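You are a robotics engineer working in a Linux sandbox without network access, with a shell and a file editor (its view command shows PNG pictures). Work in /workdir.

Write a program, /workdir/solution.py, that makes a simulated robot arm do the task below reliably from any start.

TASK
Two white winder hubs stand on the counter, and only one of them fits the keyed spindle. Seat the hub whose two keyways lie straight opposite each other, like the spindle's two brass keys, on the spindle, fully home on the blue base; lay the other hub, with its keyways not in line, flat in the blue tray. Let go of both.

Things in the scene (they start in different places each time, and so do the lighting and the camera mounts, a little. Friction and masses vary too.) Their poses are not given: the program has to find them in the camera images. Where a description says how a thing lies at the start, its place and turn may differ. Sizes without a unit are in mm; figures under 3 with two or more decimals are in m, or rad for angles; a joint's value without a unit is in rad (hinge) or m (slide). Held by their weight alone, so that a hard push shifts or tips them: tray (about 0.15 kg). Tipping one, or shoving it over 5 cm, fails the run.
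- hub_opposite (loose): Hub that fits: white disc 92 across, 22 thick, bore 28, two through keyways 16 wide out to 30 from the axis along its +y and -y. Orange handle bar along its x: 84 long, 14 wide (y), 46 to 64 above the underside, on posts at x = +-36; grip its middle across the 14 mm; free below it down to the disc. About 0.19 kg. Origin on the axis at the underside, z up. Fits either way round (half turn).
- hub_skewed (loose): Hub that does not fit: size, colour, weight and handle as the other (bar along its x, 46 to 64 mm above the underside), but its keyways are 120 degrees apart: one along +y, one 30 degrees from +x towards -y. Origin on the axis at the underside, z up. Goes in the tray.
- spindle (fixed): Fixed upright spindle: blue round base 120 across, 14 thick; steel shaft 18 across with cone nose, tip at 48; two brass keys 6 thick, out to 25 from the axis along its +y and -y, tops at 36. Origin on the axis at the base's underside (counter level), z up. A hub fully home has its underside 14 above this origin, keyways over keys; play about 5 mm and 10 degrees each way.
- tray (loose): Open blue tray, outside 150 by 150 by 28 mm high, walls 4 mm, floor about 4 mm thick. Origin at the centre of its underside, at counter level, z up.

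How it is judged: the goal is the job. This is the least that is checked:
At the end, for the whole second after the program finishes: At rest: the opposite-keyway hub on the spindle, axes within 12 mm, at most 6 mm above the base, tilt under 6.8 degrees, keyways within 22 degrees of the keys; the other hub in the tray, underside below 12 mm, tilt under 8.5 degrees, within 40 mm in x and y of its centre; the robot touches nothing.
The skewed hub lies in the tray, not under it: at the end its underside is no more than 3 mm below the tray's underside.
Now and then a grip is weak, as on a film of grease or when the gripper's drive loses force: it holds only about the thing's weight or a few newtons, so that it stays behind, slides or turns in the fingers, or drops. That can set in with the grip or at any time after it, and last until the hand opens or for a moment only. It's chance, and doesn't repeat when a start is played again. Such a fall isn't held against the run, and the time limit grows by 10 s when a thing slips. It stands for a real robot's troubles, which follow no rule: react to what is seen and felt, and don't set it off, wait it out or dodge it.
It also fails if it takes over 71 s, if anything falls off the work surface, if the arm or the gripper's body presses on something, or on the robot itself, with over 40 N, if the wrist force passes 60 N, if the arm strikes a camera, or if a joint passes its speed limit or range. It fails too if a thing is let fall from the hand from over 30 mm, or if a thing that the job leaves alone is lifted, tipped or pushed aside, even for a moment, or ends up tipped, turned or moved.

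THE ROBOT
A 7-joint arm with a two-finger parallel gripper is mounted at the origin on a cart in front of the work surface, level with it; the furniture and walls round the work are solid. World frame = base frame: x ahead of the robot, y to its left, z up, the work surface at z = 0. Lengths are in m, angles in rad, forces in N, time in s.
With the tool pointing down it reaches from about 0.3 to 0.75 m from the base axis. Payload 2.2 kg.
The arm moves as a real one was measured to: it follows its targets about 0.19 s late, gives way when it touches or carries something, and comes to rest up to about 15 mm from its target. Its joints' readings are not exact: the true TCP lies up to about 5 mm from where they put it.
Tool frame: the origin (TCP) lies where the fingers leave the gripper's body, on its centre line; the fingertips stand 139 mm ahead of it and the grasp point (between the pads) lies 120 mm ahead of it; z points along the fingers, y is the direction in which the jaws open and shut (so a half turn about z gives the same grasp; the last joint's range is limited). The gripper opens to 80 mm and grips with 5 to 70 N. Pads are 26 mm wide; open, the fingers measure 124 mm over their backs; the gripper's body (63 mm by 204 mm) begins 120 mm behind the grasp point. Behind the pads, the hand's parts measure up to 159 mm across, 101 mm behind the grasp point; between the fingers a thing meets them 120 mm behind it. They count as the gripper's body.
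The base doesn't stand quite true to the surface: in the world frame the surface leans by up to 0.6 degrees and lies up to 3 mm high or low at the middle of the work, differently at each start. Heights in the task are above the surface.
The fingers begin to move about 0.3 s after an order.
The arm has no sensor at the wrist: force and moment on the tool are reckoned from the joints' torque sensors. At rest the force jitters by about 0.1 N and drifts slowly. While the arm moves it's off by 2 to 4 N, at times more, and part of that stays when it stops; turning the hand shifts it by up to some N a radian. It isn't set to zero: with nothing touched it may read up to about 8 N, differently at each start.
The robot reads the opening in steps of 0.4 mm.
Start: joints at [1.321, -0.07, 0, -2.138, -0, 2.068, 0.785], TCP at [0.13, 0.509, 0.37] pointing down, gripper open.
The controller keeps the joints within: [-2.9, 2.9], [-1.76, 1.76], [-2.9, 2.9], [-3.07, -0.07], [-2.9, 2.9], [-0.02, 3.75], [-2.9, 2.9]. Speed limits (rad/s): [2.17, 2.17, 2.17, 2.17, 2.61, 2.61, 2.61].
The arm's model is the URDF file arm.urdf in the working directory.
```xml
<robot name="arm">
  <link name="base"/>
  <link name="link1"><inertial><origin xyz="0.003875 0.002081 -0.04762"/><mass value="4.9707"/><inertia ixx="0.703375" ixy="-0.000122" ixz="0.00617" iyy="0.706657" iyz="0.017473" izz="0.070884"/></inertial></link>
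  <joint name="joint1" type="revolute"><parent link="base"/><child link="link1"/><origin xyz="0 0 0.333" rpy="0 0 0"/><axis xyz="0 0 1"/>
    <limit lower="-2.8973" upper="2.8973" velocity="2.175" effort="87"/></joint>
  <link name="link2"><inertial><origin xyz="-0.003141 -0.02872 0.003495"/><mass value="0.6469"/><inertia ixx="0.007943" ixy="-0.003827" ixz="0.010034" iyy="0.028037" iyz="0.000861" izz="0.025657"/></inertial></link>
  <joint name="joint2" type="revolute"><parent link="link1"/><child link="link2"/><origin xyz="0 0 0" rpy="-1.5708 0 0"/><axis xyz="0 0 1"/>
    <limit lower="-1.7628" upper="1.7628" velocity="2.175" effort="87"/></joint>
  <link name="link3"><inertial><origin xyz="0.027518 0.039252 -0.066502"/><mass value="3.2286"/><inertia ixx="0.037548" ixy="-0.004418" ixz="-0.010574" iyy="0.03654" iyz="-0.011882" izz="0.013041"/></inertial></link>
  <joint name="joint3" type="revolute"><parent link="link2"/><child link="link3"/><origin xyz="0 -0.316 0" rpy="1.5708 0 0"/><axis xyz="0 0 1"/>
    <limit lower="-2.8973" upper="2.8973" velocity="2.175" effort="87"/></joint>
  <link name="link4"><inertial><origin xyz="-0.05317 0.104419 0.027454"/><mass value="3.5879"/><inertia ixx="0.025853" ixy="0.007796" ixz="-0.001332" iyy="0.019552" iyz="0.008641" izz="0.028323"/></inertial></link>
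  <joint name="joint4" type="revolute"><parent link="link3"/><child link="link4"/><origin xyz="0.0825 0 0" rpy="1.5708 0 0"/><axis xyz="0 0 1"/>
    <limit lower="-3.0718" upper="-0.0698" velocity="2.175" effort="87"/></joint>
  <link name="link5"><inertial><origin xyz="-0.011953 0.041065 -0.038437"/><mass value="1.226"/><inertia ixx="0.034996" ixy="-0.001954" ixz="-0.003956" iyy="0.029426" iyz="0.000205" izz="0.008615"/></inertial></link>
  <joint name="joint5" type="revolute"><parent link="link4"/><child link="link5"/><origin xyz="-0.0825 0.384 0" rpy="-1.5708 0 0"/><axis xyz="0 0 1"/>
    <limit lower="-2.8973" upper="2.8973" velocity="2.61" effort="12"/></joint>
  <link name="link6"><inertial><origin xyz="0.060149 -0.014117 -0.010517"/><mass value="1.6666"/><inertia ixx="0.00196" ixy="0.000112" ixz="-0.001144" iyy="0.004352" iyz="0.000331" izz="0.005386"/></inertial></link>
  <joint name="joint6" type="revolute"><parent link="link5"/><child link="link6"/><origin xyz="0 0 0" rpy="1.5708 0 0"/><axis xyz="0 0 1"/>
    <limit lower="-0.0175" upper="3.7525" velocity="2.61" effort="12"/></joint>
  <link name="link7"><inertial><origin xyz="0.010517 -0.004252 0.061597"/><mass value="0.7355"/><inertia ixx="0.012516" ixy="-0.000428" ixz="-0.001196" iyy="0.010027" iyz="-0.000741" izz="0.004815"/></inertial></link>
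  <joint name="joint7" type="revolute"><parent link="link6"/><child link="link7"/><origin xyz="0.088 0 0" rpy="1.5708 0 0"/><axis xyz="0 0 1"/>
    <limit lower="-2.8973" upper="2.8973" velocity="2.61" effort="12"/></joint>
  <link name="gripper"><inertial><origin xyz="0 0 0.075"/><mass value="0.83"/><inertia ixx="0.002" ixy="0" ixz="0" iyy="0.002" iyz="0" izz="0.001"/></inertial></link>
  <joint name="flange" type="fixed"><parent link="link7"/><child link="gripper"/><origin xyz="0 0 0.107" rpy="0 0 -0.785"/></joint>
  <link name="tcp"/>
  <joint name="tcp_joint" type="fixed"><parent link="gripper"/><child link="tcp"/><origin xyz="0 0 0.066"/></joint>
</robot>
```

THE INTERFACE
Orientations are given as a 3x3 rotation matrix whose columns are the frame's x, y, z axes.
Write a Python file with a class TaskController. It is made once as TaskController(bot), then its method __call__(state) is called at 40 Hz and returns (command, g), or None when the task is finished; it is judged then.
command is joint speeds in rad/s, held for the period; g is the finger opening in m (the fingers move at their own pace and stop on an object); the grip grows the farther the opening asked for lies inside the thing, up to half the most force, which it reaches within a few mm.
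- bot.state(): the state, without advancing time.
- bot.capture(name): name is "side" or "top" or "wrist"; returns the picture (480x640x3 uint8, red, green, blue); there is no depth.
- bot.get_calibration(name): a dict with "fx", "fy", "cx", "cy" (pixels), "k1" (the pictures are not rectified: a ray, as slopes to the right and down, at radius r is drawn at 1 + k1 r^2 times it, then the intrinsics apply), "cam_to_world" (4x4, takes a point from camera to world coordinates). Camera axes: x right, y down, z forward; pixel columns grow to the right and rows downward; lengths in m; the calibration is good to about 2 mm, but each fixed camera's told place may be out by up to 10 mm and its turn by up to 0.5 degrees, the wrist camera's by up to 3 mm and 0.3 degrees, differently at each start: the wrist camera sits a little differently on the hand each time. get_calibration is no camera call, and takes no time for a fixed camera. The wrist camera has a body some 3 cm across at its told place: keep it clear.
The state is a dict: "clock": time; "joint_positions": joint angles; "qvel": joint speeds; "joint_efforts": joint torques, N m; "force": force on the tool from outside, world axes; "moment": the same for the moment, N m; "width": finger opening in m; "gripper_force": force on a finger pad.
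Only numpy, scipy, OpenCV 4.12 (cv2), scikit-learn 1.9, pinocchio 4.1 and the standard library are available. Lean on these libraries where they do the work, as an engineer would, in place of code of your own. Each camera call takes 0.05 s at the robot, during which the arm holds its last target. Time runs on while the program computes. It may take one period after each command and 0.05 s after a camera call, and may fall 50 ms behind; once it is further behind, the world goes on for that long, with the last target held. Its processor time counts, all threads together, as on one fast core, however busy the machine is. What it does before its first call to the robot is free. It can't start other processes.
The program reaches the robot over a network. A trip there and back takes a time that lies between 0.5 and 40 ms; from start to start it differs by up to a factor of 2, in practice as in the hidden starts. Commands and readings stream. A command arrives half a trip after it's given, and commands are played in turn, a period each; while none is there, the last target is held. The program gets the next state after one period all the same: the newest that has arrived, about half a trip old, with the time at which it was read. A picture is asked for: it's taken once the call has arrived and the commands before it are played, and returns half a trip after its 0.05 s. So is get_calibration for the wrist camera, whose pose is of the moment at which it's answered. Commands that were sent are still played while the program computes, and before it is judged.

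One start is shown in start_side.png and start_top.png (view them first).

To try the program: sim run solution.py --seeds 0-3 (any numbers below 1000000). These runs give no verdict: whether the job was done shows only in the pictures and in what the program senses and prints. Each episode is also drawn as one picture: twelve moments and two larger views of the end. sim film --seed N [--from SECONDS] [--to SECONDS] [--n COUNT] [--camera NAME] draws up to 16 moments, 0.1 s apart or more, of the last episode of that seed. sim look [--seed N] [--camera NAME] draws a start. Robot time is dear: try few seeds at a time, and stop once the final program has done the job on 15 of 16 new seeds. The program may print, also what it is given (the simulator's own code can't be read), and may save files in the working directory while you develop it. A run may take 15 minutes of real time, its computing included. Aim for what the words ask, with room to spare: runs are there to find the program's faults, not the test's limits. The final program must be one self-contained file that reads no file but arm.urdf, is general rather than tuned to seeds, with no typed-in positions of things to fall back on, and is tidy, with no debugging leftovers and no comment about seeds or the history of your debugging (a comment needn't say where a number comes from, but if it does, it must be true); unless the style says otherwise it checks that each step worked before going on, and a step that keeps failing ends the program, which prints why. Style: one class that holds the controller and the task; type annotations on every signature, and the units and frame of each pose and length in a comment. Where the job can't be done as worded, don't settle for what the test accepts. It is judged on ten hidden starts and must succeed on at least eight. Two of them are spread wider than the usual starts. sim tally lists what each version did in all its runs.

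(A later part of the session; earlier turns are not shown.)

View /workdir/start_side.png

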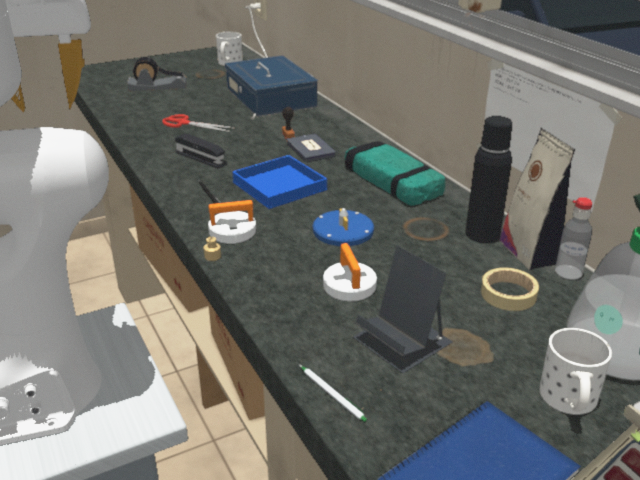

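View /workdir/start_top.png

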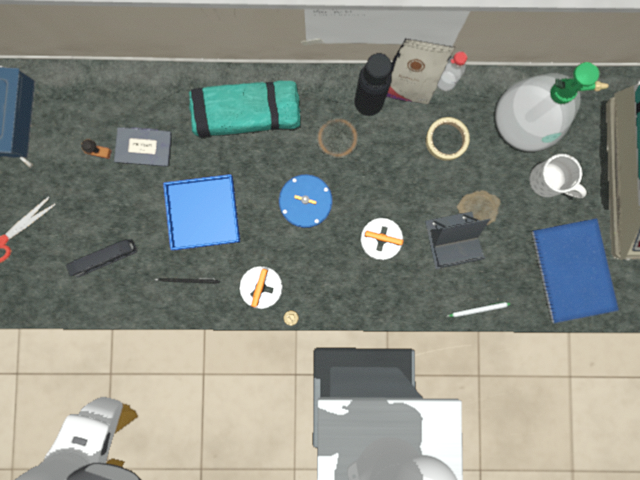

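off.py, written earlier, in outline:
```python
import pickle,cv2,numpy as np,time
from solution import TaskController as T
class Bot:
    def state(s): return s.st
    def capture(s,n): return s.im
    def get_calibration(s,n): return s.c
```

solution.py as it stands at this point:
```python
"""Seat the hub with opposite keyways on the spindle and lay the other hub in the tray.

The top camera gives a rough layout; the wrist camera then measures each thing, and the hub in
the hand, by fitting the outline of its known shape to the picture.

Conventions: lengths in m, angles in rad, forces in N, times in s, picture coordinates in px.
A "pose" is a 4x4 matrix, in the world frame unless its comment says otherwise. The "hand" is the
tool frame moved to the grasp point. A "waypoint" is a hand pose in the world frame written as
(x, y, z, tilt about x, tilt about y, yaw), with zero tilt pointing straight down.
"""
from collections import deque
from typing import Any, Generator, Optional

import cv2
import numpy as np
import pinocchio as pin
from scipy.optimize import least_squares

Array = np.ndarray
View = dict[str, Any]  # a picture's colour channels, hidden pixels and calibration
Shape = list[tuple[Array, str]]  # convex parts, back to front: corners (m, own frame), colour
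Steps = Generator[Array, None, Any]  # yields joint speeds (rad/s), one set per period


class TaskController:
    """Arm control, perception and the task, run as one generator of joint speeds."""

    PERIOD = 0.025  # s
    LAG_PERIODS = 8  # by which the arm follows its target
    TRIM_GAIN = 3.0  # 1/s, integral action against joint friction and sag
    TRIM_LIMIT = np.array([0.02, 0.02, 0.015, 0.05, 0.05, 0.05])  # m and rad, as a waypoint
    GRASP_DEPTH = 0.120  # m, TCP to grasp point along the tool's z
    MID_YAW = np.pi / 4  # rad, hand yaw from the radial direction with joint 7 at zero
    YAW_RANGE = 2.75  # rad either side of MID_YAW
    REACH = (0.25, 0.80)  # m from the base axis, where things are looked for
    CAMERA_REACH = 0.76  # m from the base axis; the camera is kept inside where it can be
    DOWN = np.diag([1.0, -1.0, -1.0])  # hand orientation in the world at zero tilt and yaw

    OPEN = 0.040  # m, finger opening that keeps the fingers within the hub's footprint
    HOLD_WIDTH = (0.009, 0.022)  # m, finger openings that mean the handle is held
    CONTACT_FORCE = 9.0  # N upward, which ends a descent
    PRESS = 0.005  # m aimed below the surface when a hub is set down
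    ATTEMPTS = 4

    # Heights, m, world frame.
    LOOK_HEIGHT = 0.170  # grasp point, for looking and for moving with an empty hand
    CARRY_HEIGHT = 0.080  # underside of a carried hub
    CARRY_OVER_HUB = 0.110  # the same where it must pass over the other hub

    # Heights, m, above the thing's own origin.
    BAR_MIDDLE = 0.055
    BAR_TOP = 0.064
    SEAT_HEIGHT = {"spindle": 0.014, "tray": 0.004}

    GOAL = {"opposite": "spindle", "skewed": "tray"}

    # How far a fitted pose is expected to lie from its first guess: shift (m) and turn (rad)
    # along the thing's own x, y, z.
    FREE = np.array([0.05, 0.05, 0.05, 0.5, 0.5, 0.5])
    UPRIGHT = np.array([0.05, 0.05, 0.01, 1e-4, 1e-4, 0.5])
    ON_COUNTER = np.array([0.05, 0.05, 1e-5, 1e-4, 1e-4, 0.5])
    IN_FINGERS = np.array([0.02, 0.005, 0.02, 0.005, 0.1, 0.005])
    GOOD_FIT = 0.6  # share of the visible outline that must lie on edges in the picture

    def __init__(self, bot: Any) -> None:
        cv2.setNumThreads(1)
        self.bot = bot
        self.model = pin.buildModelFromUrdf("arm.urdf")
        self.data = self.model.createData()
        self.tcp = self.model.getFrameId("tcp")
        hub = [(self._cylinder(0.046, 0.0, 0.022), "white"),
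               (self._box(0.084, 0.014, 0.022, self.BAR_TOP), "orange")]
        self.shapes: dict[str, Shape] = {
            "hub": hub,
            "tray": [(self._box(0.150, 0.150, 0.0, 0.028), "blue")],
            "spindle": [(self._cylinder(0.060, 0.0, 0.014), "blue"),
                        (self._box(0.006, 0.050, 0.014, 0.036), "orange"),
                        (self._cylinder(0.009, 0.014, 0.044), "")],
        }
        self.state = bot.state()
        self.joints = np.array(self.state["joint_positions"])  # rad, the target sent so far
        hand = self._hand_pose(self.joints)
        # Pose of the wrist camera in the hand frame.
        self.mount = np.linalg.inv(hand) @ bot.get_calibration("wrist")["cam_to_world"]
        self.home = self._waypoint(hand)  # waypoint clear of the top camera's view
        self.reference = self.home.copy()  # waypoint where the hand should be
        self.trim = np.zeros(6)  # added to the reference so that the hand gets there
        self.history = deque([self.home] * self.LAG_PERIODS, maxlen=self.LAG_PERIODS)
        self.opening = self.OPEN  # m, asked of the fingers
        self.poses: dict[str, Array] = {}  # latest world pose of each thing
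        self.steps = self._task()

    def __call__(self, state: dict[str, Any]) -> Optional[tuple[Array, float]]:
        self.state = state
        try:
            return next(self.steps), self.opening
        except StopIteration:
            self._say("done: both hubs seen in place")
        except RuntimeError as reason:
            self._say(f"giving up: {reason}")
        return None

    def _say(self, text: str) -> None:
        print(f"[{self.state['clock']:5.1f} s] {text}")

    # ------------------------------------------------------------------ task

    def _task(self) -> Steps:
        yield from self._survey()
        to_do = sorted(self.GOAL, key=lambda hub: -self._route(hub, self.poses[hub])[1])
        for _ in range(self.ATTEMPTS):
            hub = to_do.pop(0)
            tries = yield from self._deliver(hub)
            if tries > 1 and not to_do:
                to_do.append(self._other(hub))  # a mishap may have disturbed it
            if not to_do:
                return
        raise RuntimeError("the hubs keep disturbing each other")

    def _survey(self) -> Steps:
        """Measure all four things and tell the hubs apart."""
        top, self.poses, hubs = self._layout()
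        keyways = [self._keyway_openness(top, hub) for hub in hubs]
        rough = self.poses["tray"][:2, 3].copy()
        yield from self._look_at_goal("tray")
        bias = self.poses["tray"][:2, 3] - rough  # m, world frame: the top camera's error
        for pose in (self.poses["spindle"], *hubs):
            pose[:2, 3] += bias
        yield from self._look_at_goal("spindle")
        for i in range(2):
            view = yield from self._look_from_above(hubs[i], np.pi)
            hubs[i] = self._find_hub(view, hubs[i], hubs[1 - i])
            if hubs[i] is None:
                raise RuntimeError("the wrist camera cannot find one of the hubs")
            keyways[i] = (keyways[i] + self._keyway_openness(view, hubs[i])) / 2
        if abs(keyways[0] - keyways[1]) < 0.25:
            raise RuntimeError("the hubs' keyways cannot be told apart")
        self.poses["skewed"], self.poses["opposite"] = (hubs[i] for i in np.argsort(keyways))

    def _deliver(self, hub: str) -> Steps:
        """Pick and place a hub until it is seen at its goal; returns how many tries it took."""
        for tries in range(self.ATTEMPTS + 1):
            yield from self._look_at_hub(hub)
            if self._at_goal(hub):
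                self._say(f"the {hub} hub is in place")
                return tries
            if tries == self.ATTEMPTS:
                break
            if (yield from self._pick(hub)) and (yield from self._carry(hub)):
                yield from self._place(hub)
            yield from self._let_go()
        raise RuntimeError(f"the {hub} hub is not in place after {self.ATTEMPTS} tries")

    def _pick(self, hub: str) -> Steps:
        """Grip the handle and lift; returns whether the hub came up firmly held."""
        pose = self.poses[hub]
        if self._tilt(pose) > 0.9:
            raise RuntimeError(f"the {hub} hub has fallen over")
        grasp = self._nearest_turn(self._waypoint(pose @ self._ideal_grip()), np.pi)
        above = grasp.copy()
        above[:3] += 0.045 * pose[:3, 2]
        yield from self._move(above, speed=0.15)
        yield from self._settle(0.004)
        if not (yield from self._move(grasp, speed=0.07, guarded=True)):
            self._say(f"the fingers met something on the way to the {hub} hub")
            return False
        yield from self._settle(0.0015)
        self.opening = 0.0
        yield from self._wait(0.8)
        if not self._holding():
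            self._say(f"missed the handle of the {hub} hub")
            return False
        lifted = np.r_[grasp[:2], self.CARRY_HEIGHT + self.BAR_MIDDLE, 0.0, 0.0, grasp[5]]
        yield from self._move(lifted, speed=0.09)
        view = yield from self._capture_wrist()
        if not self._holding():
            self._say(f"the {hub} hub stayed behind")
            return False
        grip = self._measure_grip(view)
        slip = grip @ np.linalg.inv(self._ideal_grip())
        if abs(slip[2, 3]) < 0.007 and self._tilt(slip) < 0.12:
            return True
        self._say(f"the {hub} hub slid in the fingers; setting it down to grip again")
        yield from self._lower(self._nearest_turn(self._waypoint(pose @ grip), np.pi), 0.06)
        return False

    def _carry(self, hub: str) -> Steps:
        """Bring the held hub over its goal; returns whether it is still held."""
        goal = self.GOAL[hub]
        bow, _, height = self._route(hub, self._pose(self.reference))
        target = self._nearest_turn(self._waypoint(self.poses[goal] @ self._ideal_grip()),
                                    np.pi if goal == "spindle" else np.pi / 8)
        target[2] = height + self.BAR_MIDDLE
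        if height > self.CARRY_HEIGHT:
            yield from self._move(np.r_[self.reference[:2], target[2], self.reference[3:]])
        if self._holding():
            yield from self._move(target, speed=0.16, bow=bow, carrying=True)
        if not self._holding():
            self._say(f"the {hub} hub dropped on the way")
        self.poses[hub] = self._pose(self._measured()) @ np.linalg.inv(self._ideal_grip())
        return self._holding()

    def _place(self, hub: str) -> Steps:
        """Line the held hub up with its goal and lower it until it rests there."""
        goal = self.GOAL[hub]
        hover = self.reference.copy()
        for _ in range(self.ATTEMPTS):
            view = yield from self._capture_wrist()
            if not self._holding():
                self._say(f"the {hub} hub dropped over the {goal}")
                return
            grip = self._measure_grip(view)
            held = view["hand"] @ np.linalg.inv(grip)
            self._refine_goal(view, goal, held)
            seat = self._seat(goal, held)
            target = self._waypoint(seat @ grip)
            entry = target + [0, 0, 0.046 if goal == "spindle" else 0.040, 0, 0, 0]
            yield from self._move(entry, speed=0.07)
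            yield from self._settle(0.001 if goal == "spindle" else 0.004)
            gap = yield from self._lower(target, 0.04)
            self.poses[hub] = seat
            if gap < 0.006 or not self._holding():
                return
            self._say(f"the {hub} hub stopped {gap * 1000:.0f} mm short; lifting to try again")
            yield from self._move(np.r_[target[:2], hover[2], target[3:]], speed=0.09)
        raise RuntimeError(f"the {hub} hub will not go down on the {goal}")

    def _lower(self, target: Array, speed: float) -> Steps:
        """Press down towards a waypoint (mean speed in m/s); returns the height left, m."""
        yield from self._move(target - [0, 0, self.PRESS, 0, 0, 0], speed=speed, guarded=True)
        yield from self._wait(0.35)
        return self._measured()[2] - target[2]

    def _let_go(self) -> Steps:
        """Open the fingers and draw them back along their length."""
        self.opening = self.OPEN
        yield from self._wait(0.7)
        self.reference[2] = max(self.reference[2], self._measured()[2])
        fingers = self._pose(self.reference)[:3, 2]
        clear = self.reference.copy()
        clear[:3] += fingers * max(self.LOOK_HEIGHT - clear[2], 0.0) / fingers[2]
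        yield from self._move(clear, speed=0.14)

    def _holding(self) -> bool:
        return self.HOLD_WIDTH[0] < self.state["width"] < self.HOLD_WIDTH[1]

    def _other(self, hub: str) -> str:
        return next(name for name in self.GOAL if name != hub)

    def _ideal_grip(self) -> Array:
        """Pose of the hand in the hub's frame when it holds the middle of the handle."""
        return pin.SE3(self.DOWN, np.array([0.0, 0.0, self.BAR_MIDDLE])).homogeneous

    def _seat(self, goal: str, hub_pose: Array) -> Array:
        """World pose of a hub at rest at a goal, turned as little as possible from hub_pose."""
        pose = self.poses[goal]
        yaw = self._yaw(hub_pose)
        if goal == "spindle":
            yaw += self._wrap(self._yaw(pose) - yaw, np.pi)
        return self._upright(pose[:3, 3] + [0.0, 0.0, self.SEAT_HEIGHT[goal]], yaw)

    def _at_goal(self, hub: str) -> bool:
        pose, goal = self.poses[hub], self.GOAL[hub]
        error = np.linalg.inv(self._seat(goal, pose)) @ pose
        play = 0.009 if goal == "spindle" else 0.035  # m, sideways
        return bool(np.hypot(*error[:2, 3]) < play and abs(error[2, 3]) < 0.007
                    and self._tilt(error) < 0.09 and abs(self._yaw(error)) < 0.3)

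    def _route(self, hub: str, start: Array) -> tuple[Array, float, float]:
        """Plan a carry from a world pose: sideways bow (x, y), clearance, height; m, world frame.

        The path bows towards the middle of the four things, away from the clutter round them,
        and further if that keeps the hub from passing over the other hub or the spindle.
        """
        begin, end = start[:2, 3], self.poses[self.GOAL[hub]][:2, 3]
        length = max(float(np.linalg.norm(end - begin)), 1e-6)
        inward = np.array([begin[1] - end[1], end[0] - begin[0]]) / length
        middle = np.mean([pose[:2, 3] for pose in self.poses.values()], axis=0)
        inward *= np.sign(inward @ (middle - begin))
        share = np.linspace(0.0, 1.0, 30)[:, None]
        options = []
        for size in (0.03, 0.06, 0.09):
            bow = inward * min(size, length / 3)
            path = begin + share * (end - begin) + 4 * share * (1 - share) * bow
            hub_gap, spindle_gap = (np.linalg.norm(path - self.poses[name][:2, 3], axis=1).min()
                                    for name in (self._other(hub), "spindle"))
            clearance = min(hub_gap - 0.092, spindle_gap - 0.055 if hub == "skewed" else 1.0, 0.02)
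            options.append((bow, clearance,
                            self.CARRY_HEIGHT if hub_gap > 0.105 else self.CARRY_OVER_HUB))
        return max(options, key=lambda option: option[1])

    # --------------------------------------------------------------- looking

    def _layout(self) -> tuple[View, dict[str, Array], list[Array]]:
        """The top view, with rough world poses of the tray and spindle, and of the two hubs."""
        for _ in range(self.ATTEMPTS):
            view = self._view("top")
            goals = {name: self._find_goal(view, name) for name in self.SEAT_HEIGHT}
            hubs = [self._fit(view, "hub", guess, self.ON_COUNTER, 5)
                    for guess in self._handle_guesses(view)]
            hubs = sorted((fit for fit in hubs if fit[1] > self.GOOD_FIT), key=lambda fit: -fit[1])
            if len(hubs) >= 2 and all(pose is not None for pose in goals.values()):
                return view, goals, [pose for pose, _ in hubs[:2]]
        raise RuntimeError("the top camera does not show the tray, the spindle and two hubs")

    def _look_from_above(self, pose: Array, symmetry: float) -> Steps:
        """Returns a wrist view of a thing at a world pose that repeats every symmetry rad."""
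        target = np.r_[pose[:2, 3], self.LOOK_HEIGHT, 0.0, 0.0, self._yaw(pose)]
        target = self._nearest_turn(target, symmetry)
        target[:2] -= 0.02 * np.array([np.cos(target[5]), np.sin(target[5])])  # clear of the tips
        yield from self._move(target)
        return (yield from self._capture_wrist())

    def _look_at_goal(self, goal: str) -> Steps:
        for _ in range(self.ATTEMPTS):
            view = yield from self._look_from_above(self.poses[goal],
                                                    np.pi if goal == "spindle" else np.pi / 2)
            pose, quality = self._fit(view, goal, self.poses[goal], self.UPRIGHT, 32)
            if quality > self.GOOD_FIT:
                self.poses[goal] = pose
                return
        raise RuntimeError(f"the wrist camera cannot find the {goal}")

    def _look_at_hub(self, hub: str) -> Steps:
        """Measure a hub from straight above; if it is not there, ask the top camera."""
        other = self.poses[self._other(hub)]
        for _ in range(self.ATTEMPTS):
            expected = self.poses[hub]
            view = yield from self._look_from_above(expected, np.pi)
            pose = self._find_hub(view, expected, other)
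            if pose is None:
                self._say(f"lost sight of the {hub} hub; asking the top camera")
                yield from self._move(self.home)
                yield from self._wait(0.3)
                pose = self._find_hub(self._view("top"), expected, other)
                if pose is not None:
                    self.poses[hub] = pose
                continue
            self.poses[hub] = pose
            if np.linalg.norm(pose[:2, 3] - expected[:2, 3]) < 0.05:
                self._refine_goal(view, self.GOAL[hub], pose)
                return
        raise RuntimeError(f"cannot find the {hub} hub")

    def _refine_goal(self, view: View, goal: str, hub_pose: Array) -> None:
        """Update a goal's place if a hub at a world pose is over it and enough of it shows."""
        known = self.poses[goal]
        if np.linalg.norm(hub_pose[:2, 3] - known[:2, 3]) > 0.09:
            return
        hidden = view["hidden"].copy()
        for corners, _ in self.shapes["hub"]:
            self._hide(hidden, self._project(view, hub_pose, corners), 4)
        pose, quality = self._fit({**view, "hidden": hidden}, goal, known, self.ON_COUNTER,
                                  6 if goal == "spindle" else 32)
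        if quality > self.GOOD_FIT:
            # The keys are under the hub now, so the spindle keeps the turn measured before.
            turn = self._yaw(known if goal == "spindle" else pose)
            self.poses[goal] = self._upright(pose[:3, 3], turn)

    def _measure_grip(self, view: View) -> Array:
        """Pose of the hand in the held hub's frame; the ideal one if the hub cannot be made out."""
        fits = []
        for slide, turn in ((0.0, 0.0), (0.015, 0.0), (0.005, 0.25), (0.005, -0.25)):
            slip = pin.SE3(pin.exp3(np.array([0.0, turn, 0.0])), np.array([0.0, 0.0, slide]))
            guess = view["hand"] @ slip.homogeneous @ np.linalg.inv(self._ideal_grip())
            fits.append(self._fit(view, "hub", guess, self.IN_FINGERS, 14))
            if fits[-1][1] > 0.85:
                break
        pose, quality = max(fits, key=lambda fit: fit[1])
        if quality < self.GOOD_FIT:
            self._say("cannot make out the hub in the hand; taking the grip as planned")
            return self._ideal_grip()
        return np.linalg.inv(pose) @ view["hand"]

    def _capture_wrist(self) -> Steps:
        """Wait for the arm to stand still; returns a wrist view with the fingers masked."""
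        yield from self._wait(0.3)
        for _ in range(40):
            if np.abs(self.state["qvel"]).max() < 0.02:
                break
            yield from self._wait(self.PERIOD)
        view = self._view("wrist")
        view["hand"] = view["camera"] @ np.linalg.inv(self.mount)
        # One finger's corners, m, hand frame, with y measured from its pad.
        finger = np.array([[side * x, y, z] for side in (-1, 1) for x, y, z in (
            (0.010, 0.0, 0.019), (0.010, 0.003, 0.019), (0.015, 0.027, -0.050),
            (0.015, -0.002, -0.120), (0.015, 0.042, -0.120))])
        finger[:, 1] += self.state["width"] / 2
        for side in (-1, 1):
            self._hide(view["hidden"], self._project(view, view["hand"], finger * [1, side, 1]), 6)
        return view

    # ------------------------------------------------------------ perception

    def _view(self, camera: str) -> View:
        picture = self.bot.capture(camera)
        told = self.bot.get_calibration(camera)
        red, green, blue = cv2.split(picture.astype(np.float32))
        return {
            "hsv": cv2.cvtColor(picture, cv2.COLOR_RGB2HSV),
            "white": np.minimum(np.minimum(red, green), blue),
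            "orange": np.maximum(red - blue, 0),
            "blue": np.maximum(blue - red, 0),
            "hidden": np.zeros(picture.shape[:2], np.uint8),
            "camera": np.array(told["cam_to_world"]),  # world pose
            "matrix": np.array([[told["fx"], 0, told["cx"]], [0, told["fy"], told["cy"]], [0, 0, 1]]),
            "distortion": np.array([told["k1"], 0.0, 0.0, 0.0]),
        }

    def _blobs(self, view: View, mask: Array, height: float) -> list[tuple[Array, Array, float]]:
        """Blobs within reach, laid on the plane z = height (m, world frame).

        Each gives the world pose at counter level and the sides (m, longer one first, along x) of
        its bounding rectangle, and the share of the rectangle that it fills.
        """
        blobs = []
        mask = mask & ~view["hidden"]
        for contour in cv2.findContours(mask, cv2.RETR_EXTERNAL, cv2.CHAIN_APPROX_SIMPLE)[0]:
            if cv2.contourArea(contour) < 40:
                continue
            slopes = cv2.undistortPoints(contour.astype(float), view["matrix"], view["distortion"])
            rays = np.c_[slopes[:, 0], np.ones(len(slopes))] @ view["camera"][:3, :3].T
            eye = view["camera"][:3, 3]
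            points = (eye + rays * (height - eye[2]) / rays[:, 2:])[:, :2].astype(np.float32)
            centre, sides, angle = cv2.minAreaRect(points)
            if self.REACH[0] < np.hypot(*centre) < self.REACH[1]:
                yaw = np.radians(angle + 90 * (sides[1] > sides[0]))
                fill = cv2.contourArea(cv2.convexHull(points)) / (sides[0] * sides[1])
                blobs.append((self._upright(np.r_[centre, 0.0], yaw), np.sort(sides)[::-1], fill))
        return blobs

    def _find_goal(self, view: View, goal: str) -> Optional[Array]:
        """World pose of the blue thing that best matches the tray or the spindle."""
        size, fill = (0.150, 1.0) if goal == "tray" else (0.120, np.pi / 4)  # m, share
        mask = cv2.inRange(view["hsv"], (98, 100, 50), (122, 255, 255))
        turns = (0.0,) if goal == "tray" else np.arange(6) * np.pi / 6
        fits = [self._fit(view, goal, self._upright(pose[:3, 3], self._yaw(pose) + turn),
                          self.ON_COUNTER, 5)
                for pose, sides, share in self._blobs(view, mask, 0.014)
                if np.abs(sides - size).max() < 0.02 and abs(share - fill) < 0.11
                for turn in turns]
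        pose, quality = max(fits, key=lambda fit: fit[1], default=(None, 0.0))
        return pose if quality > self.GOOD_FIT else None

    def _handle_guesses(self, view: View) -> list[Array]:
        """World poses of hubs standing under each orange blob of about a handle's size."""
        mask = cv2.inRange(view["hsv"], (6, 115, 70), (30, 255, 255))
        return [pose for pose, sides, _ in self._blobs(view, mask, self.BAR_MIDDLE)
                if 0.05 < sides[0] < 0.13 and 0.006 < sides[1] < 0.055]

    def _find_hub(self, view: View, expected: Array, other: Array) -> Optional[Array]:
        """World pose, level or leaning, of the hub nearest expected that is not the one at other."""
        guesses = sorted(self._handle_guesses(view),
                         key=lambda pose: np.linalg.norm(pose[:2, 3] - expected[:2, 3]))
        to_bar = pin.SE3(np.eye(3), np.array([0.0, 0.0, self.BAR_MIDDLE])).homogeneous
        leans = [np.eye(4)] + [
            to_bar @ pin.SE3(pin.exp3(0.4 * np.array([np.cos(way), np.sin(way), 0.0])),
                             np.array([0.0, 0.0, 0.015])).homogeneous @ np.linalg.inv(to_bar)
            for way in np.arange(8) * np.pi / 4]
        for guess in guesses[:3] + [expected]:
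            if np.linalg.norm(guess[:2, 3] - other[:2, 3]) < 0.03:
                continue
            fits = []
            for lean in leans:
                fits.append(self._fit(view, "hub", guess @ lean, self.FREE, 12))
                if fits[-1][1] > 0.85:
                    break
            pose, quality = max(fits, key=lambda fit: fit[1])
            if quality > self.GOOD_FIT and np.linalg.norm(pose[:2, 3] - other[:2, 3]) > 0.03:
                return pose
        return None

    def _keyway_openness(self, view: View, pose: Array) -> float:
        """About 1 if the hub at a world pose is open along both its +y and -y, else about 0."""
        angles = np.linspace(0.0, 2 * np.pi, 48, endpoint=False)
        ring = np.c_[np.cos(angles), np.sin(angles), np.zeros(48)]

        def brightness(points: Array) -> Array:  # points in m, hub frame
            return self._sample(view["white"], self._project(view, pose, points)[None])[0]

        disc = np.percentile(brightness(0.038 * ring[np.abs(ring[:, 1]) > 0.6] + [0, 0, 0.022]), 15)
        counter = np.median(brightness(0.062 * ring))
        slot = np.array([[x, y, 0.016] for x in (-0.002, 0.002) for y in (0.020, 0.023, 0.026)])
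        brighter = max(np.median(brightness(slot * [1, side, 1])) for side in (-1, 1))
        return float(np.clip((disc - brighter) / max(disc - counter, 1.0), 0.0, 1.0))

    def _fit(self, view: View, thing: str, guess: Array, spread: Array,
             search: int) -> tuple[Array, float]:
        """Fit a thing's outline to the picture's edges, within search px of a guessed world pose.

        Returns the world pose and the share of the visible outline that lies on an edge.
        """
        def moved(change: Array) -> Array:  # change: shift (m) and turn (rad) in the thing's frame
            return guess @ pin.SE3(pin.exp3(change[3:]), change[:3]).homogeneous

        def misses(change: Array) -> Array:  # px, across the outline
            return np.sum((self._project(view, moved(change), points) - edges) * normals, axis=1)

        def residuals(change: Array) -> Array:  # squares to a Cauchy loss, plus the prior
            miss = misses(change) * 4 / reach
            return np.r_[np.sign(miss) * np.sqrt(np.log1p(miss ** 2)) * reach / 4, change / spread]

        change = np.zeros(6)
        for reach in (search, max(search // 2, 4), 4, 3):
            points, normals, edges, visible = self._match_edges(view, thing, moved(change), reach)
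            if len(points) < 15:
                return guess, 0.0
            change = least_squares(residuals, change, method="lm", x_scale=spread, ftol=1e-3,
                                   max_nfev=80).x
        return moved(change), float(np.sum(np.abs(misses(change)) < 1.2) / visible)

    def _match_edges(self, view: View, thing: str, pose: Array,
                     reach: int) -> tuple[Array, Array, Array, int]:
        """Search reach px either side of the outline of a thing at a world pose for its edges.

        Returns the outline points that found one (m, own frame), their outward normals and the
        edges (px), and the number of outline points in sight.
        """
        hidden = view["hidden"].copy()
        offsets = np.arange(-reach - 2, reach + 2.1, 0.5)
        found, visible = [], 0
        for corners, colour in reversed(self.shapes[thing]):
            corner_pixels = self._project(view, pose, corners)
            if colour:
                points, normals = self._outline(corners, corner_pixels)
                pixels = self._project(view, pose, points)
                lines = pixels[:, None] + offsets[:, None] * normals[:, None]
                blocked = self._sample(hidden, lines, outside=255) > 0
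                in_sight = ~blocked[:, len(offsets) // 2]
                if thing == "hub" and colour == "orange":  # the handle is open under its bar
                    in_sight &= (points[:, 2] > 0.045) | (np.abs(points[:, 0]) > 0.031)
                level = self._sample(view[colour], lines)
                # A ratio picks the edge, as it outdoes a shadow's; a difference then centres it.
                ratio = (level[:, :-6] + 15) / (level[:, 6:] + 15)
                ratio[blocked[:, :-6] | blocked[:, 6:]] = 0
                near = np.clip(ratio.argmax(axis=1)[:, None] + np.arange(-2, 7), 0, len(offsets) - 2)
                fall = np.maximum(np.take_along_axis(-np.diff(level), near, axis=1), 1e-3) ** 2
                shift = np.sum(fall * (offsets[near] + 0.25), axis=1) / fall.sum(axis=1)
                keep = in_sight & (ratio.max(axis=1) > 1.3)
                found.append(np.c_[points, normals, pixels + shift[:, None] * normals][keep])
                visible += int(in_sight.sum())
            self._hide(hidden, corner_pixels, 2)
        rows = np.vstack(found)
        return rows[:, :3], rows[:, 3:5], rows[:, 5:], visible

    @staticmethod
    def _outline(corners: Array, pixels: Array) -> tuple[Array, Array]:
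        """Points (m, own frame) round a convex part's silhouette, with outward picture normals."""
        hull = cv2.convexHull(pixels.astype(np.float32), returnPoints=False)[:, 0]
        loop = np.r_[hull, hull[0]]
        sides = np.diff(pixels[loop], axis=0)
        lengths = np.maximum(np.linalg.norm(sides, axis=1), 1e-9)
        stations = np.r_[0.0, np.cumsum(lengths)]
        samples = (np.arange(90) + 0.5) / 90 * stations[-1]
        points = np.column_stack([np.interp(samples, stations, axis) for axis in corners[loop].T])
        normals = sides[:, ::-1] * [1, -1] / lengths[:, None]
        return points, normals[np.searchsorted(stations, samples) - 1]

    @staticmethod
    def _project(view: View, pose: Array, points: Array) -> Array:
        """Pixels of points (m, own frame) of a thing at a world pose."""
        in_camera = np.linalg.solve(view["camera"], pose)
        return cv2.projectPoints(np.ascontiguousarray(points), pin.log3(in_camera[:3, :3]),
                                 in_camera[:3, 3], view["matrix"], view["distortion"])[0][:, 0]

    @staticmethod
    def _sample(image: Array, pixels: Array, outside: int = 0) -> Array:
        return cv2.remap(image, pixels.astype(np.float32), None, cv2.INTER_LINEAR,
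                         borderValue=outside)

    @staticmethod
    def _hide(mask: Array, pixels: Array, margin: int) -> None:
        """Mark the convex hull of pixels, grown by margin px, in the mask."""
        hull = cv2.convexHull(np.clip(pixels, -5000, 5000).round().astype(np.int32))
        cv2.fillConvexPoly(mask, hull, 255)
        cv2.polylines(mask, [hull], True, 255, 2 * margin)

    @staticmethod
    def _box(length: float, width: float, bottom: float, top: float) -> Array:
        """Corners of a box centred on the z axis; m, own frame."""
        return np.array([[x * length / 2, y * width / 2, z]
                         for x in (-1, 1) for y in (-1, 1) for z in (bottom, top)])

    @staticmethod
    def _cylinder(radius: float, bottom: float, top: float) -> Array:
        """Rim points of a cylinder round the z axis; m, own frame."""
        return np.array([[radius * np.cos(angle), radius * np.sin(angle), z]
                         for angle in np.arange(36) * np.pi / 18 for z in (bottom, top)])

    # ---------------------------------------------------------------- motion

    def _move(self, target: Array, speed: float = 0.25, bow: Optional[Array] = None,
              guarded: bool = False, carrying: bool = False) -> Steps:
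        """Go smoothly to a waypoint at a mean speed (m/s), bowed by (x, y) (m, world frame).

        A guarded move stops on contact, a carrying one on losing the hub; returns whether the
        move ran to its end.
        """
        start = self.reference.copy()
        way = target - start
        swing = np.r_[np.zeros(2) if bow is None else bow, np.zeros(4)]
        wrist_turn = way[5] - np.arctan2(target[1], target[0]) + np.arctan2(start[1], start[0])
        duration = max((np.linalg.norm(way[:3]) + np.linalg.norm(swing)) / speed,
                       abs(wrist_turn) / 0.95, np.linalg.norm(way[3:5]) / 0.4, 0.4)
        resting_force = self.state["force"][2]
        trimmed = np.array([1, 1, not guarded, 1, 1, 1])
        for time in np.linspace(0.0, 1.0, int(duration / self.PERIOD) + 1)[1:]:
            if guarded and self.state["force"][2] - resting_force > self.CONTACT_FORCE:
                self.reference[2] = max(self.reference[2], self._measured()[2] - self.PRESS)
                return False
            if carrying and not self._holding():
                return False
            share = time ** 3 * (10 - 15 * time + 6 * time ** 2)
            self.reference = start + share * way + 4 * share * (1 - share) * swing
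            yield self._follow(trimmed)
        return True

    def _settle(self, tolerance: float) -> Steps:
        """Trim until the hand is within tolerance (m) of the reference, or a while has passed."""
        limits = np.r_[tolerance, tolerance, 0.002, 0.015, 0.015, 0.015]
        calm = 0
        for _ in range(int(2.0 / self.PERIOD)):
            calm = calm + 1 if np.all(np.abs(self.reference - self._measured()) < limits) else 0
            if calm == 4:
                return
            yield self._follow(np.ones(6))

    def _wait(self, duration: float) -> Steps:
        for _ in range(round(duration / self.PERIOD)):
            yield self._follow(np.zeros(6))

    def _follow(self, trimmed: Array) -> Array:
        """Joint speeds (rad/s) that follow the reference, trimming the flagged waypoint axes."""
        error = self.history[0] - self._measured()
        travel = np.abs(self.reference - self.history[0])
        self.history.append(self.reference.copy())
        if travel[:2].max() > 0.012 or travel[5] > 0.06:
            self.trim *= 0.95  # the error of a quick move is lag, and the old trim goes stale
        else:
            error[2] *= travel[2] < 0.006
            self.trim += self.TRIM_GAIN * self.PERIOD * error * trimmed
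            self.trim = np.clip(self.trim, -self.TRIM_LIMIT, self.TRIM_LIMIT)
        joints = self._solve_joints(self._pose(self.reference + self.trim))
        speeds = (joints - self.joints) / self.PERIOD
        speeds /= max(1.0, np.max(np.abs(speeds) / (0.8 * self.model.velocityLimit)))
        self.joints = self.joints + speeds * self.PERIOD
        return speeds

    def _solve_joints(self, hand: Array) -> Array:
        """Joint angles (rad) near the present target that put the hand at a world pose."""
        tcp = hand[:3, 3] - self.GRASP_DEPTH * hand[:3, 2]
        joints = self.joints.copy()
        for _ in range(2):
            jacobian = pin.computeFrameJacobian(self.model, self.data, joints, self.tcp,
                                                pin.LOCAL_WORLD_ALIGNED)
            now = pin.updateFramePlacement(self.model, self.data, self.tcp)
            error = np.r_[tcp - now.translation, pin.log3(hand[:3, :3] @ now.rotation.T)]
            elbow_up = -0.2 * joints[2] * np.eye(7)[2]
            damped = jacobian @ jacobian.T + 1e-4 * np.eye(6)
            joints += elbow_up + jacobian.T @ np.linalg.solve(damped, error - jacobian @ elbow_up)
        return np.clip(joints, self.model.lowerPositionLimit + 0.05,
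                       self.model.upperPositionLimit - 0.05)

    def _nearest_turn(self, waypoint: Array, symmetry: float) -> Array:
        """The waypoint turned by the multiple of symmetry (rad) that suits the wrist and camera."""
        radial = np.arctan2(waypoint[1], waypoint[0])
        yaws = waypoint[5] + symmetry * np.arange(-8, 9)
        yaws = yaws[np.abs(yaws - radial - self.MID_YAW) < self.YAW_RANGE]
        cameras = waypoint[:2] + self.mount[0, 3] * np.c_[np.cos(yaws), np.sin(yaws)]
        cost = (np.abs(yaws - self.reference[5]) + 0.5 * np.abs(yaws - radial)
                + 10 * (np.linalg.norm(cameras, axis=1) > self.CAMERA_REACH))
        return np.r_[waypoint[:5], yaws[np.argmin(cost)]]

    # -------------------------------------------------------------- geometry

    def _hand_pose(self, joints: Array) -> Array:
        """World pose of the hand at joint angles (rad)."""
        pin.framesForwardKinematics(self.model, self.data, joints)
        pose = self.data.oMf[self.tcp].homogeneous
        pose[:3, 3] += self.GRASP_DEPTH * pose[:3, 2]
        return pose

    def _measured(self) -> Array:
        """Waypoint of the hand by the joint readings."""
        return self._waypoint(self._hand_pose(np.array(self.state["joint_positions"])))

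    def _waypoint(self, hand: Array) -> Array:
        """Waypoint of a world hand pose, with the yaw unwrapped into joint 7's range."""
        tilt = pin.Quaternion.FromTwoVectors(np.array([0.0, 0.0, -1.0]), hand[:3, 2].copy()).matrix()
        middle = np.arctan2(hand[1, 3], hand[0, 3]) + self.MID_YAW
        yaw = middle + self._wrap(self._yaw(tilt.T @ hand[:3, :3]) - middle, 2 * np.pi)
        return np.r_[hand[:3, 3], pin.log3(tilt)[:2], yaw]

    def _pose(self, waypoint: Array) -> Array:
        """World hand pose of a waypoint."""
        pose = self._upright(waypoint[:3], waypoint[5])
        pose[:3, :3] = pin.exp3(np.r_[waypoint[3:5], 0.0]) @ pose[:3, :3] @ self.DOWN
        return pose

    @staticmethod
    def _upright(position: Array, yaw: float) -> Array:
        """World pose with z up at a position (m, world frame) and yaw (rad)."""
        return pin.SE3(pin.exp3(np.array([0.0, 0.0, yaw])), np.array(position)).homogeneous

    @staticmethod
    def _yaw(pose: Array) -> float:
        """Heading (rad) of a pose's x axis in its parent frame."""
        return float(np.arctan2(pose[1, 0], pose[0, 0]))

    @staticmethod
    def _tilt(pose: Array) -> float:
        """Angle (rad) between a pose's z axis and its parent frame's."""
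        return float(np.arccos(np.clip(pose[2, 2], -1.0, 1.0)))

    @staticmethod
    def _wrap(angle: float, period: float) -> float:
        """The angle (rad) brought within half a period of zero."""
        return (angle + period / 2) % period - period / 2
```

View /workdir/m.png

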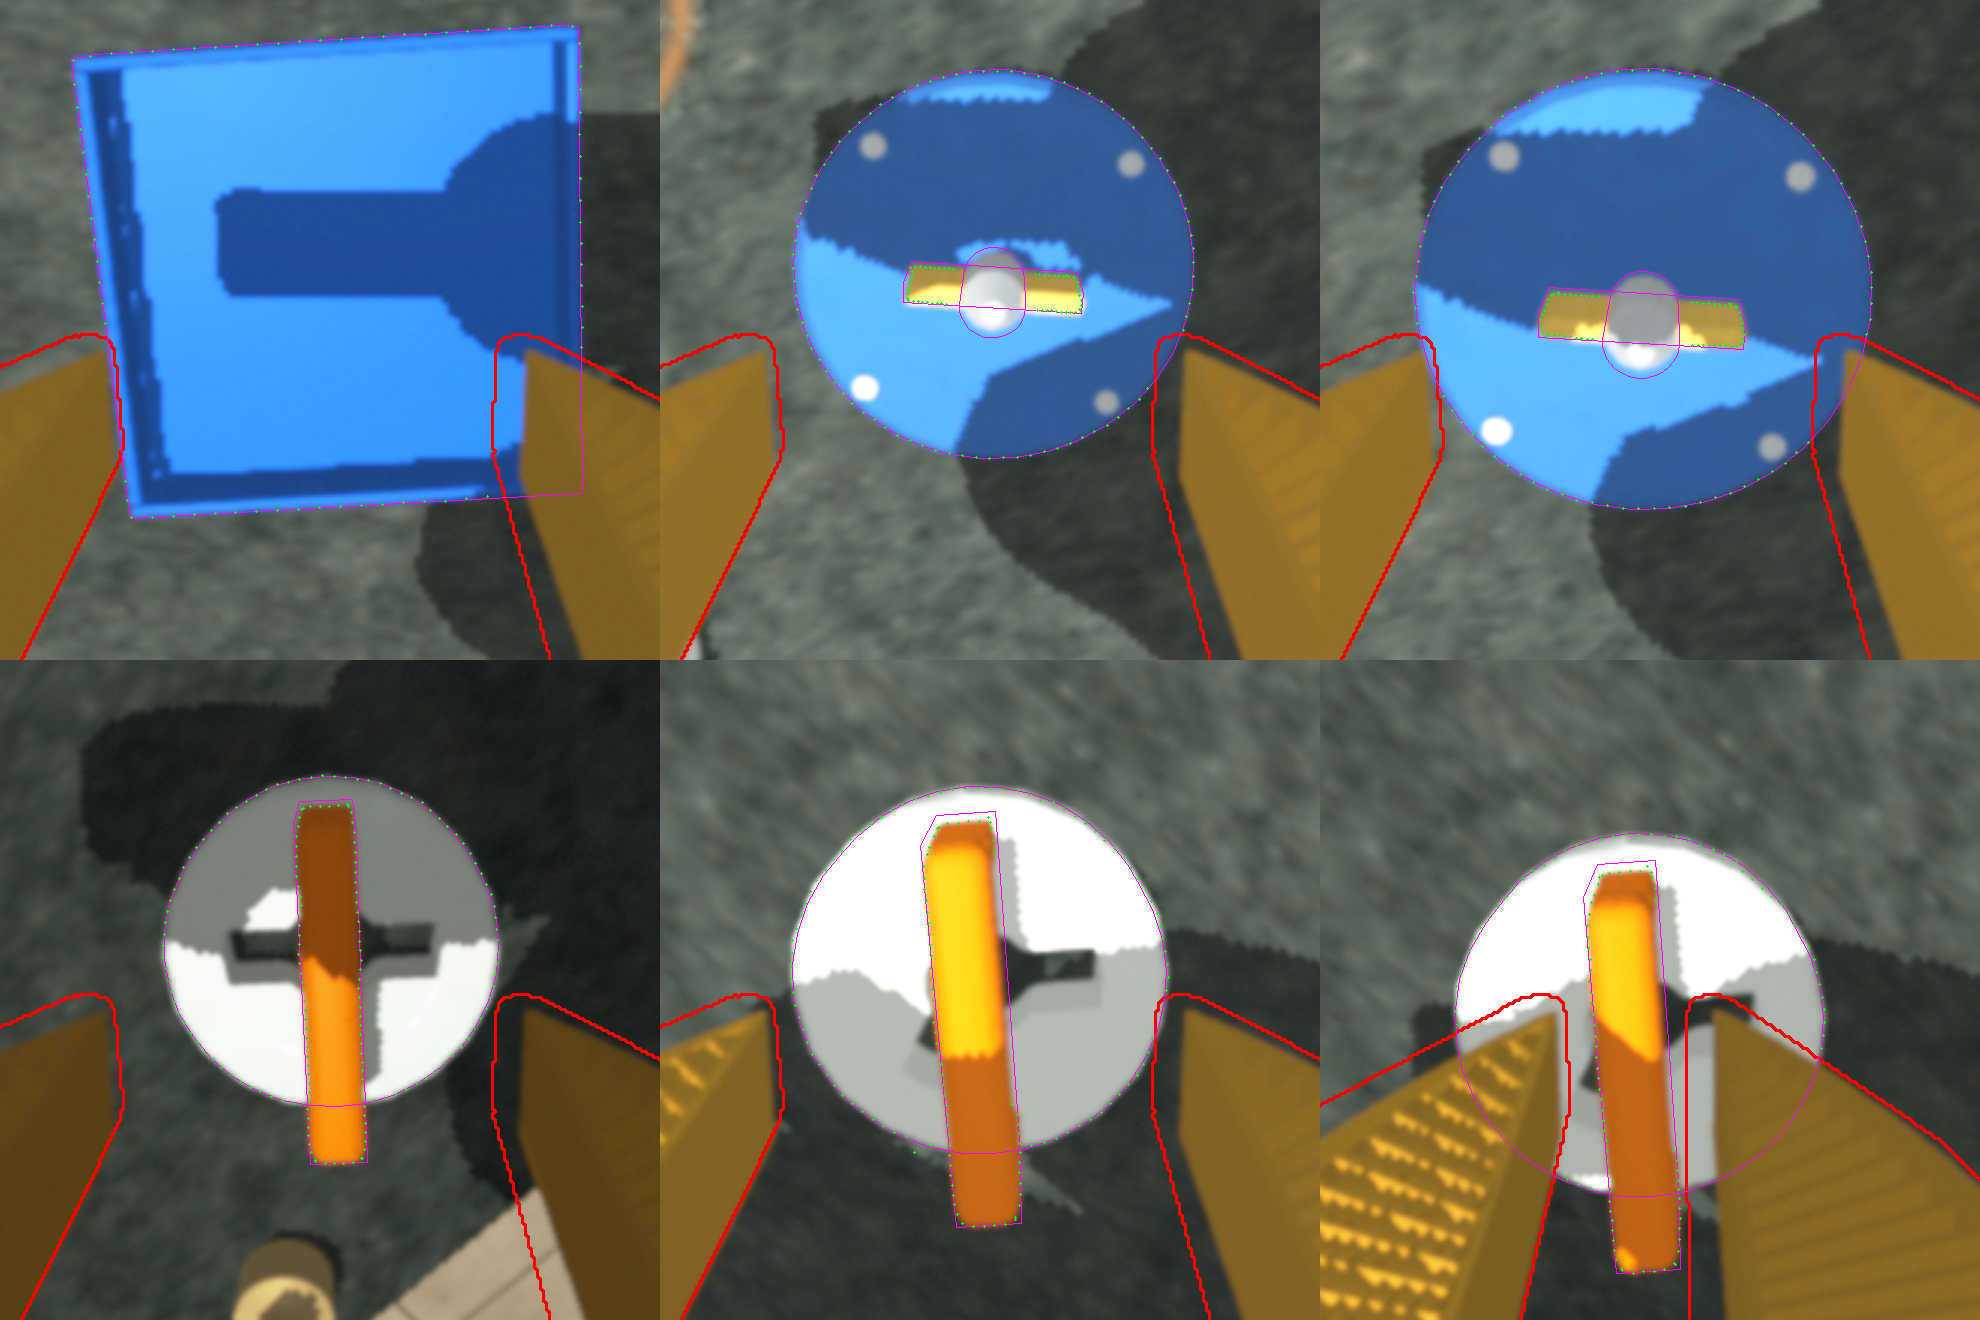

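```bash
cd /workdir; python3 - <<'E'
s=open('solution.py').read()
s=s.replace('''        hub = [(self._cylinder(0.046, 0.0, 0.022), "white"),
               (self._box(0.084, 0.014, 0.022, self.BAR_TOP), "orange")]
''','''        handle = np.r_[self._box(0.083, 0.013, 0.046, self.BAR_TOP),  # less its rounded edges
                       self._box(0.080, 0.012, 0.022, 0.046)]
''').replace('"hub": hub,','"hub": [(self._cylinder(0.046, 0.0, 0.022), "white"), (handle, "orange")],')
s=s.replace('np.maximum(red - blue, 0)','red - blue').replace('np.maximum(blue - red, 0)','blue - red')
s=s.replace('''                ratio = (level[:, :-6] + 15) / (level[:, 6:] + 15)
''','''                floored = np.maximum(level, 0) + 15
                ratio = floored[:, :-6] / floored[:, 6:]
''')
open('solution.py','w').write(s)
E
cat > hooks.py <<'E'

import pickle, time as _t
np.set_printoptions(precision=1,suppress=True,linewidth=200)
Base=TaskController
class TaskController(Base):
    def __init__(s,bot):
        s.log=[]; s.pics=[]; s.fits=[]
        class B:
            state=staticmethod(bot.state); get_calibration=staticmethod(bot.get_calibration)
            @staticmethod
            def capture(n):
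                s.last=bot.capture(n); return s.last
        super().__init__(B); s.tag='%08d'%(abs(bot.get_calibration('top')['fx'])*1e6%1e8); print('tag',s.tag)
    def _view(s,n):
        v=super()._view(n); s.pics.append([n,s.state['clock'],s.last,v['camera'],v['matrix'],v['distortion'],s.state['width'],[]]); return v
    def rec(s,k,p): s.pics[-1][-1].append((k,p))
    def _fit(s,v,k,g,sp,se):
        p,q=super()._fit(v,k,g,sp,se); s.q=q
        if 'hand' in v and k!='hub': s.rec(k,p); s._say(f'   fit {k} {p[:3,3]*1e3} d {(p-g)[:3,3]*1e3} yaw {np.degrees(s._yaw(p)):.1f} q {q:.2f}')
        return p,q
    def _find_hub(s,v,e,o):
        p=super()._find_hub(v,e,o)
        if p is not None: s.rec('hub',p); s._say(f'   hub {p[:3,3]*1e3} tilt {np.degrees(s._tilt(p)):.1f} yaw {np.degrees(s._yaw(p)):.1f} q {s.q:.2f} key {s._keyway_openness(v,p):.2f}')
        return p
    def _measure_grip(s,v):
        g=super()._measure_grip(v); sl=g@np.linalg.inv(s._ideal_grip()); s.rec('hub',v['hand']@np.linalg.inv(g))
        s._say(f"   grip {g[:3,3]*1e3} rot {np.degrees(pin.log3(sl[:3,:3]))} q {s.q:.2f} w {s.state['width']*1e3:.1f} F {s.state['gripper_force']:.1f}"); return g
    def _lower(s,t,sp):
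        f=s.state['force'].copy(); g=yield from super()._lower(t,sp); s._say(f"   lowered err {(s._measured()-t)*1e3} dF {s.state['force']-f}"); return g
    def _settle(s,t):
        c=s.state['clock']; yield from super()._settle(t)
        if s.state['clock']-c>1.0: s._say(f"   settle {s.state['clock']-c:.1f}s {(s._measured()-s.reference)*1e3}")
    def __call__(s,st):
        r=super().__call__(st); s.log.append((st,s.reference.copy(),s._measured(),s.trim.copy(),s.opening))
        if r is None: pickle.dump((s.log,s.pics),open(f'd/r{s.tag}.pkl','wb'))
        return r
E
cat > show.py <<'E'
import sys,pickle,cv2,numpy as np
from off import c
log,pics=pickle.load(open(f'd/r{sys.argv[1]}.pkl','rb')); out=[]
for n,t,im,cam,K,D,w,fits in pics[int(sys.argv[2]) if len(sys.argv)>2 else 1:][:20]:
    v=dict(camera=cam,matrix=K,distortion=D); im=cv2.resize(im[...,::-1],None,fx=1.5,fy=1.5)
    for k,p in fits:
        for co,_ in c.shapes[k]: cv2.polylines(im,[cv2.convexHull((c._project(v,p,co)*1.5+.25).round().astype(np.int32))],True,(255,0,255),1)
    im=im[130:560,250:700].copy(); cv2.putText(im,'%.1f'%t,(5,20),0,.7,(0,255,0),2); out.append(im)
while len(out)%4: out.append(out[0]*0)
cv2.imwrite('m.png',np.vstack([np.hstack(out[i:i+4]) for i in range(0,len(out),4)]))
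E
cat solution.py hooks.py > dev.py; sim run dev.py --seeds 0-1
```

```text
seed 0: ran (39.79 s, 0.18 s of it while the program computed)
  peaks (forces smoothed over 0.04 s; joint_speed as a share of its limit): {'wrist_N': 10.21, 'joint_speed': 0.69}
  printed:
    tag 91327456
    [  2.4 s]    fit tray [552.7 416.6   9.4] d [-5.4 -6.9  9.4] yaw 94.2 q 1.00
    [  4.4 s]    fit spindle [616.6  29.4   4.4] d [2.2 5.1 4.4] yaw 152.5 q 0.83
    [  5.8 s]    hub [409.8 132.1   2.1] tilt 0.3 yaw 139.6 q 0.99 key 0.96
    [  8.0 s]    hub [549.7 217.2   5.8] tilt 0.4 yaw 46.2 q 0.97 key 0.00
    [  8.8 s]    hub [549.7 217.2   5.5] tilt 0.4 yaw 46.2 q 0.98 key 0.00
    [ 10.5 s]    settle 1.2s [ 2.1  0.2  0.7 -3.3 -0.9  1.2]
    [ 13.8 s]    grip [ 0.3  1.9 55.4] rot [-0.1 -1.5  0.1] q 0.89 w 11.9 F 35.0
    [ 15.7 s]    grip [ 0.5  1.9 55.2] rot [-0.1 -1.   0.1] q 0.90 w 11.9 F 35.0
    [ 15.7 s]    fit tray [552.2 416.8   9.4] d [-0.5  0.1 -0. ] yaw 94.3 q 1.00
    [ 17.2 s]    settle 1.1s [ 1.6  1.  -0.8  1.2 -2.6  3.2]
    [ 18.7 s]    lowered err [-1.7 -1.7  1.4  0.3 -1.   2.4] dF [-0.1 -0.7  0.7]
    [ 20.8 s]    hub [550.5 414.5  11.5] tilt 0.7 yaw 71.2 q 0.97 key 0.00
    [ 20.8 s]    fit tray [551.9 416.3   9.4] d [-0.3 -0.4 -0. ] yaw 94.2 q 1.00
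    [ 20.8 s] the skewed hub is in place
    [ 22.8 s]    hub [409.6 132.6   3.4] tilt 0.1 yaw 139.8 q 0.98 key 0.94
    [ 26.8 s]    grip [-2.   1.6 54.2] rot [ 0.1 -1.5 -0. ] q 0.91 w 11.9 F 35.0
    [ 28.8 s]    grip [-1.9  1.7 54.6] rot [ 0.1 -1.  -0.1] q 0.91 w 11.9 F 35.0
    [ 28.8 s]    fit spindle [617.   30.    4.4] d [0.4 0.6 0. ] yaw 152.8 q 1.00
    [ 31.3 s]    settle 2.0s [2.1 0.3 0.6 1.7 0.  0.4]
    [ 32.6 s]    lowered err [-2.4  0.  19.4  1.  -1.5  0. ] dF [-2.  -0.8  0.2]
    [ 32.6 s] the opposite hub stopped 19 mm short; lifting to try again
    [ 33.4 s]    grip [-2.3  1.7 54.2] rot [ 0.  -1.2 -0. ] q 0.92 w 11.9 F 35.0
    [ 33.4 s]    fit spindle [616.5  29.7   4.4] d [-0.5 -0.4 -0. ] yaw 150.7 q 1.00
    [ 36.3 s]    lowered err [ 0.7 -0.8 -0.3 -2.1 -1.6  1. ] dF [-0.9 -0.6  2.9]
    [ 38.4 s]    hub [617.9  27.2  19.1] tilt 1.0 yaw 152.8 q 0.97 key 0.38
    [ 38.4 s]    fit spindle [616.6  29.2   4.4] d [ 0.1 -0.5 -0. ] yaw 152.8 q 0.98
    [ 38.4 s] the opposite hub is in place
    [ 38.4 s] done: both hubs seen in place
seed 1: ran (35.47 s, 0.21 s of it while the program computed)
  peaks (forces smoothed over 0.04 s; joint_speed as a share of its limit): {'wrist_N': 3.52, 'joint_speed': 0.66}
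  printed:
    tag 91327456
    [  2.0 s]    fit tray [485.1 452.5   4.7] d [  7.3 -16.    4.7] yaw 88.8 q 1.00
    [  4.0 s]    fit spindle [648.2 109.4   0.8] d [-1.8  1.   0.8] yaw -153.7 q 0.83
    [  5.3 s]    hub [419.4  68.    0.2] tilt 1.0 yaw 47.8 q 0.98 key 1.00
    [  6.4 s]    hub [447.5 181.7   0.1] tilt 0.5 yaw 33.9 q 0.99 key 0.00
    [  7.2 s]    hub [447.5 181.5   0.2] tilt 0.6 yaw 33.9 q 0.99 key 0.00
    [  9.0 s]    settle 1.2s [ 2.4  0.9  0.5 -1.1  0.   0.1]
    [ 12.2 s]    grip [-1.7 -1.3 54.9] rot [-0.  -3.7  0.1] q 0.80 w 11.9 F 35.0
    [ 14.5 s]    grip [-0.9 -1.2 54. ] rot [-0.1 -2.3  0.2] q 0.93 w 11.9 F 35.0
    [ 14.5 s]    fit tray [484.6 453.5   4.7] d [-0.5  1.  -0. ] yaw 88.7 q 1.00
    [ 17.4 s]    lowered err [-1.4 -1.3  1.6  1.7 -0.4 -1.9] dF [2.3 0.6 0.8]
    [ 19.6 s]    hub [484.1 451.1   6.5] tilt 0.6 yaw 44.2 q 0.95 key 0.00
    [ 19.6 s]    fit tray [484.4 453.2   4.7] d [-0.2 -0.3 -0. ] yaw 88.7 q 1.00
    [ 19.6 s] the skewed hub is in place
    [ 21.6 s]    hub [419.4  68.1   0.5] tilt 1.1 yaw 47.8 q 0.98 key 1.00
    [ 26.1 s]    grip [-1.8 -1.3 55.1] rot [-0.1 -1.7  0.2] q 0.87 w 11.9 F 35.0
    [ 28.2 s]    grip [-1.2 -1.3 55. ] rot [ 0.  -0.6  0.1] q 0.92 w 11.9 F 35.0
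    [ 28.2 s]    fit spindle [648.4 109.5   0.8] d [0.2 0.1 0. ] yaw -152.9 q 1.00
    [ 30.2 s]    settle 1.6s [ 0.5  0.2  0.7  0.7 -2.9 -5.6]
    [ 31.8 s]    lowered err [-1.3 -0.5  1.8 -0.5 -1.7  1.1] dF [-1.3  0.1 -0.5]
    [ 34.0 s]    hub [646.9 107.6  16.4] tilt 1.1 yaw 26.8 q 0.93 key 0.51
    [ 34.0 s]    fit spindle [648.2 109.1   0.8] d [-0.2 -0.3  0. ] yaw -152.5 q 1.00
    [ 34.0 s] the opposite hub is in place
    [ 34.0 s] done: both hubs seen in place
seed 0 drawn, picture: /workdir/pics/film_4_0.png
seed 1 drawn, picture: /workdir/pics/film_4_1.png
2 run
```

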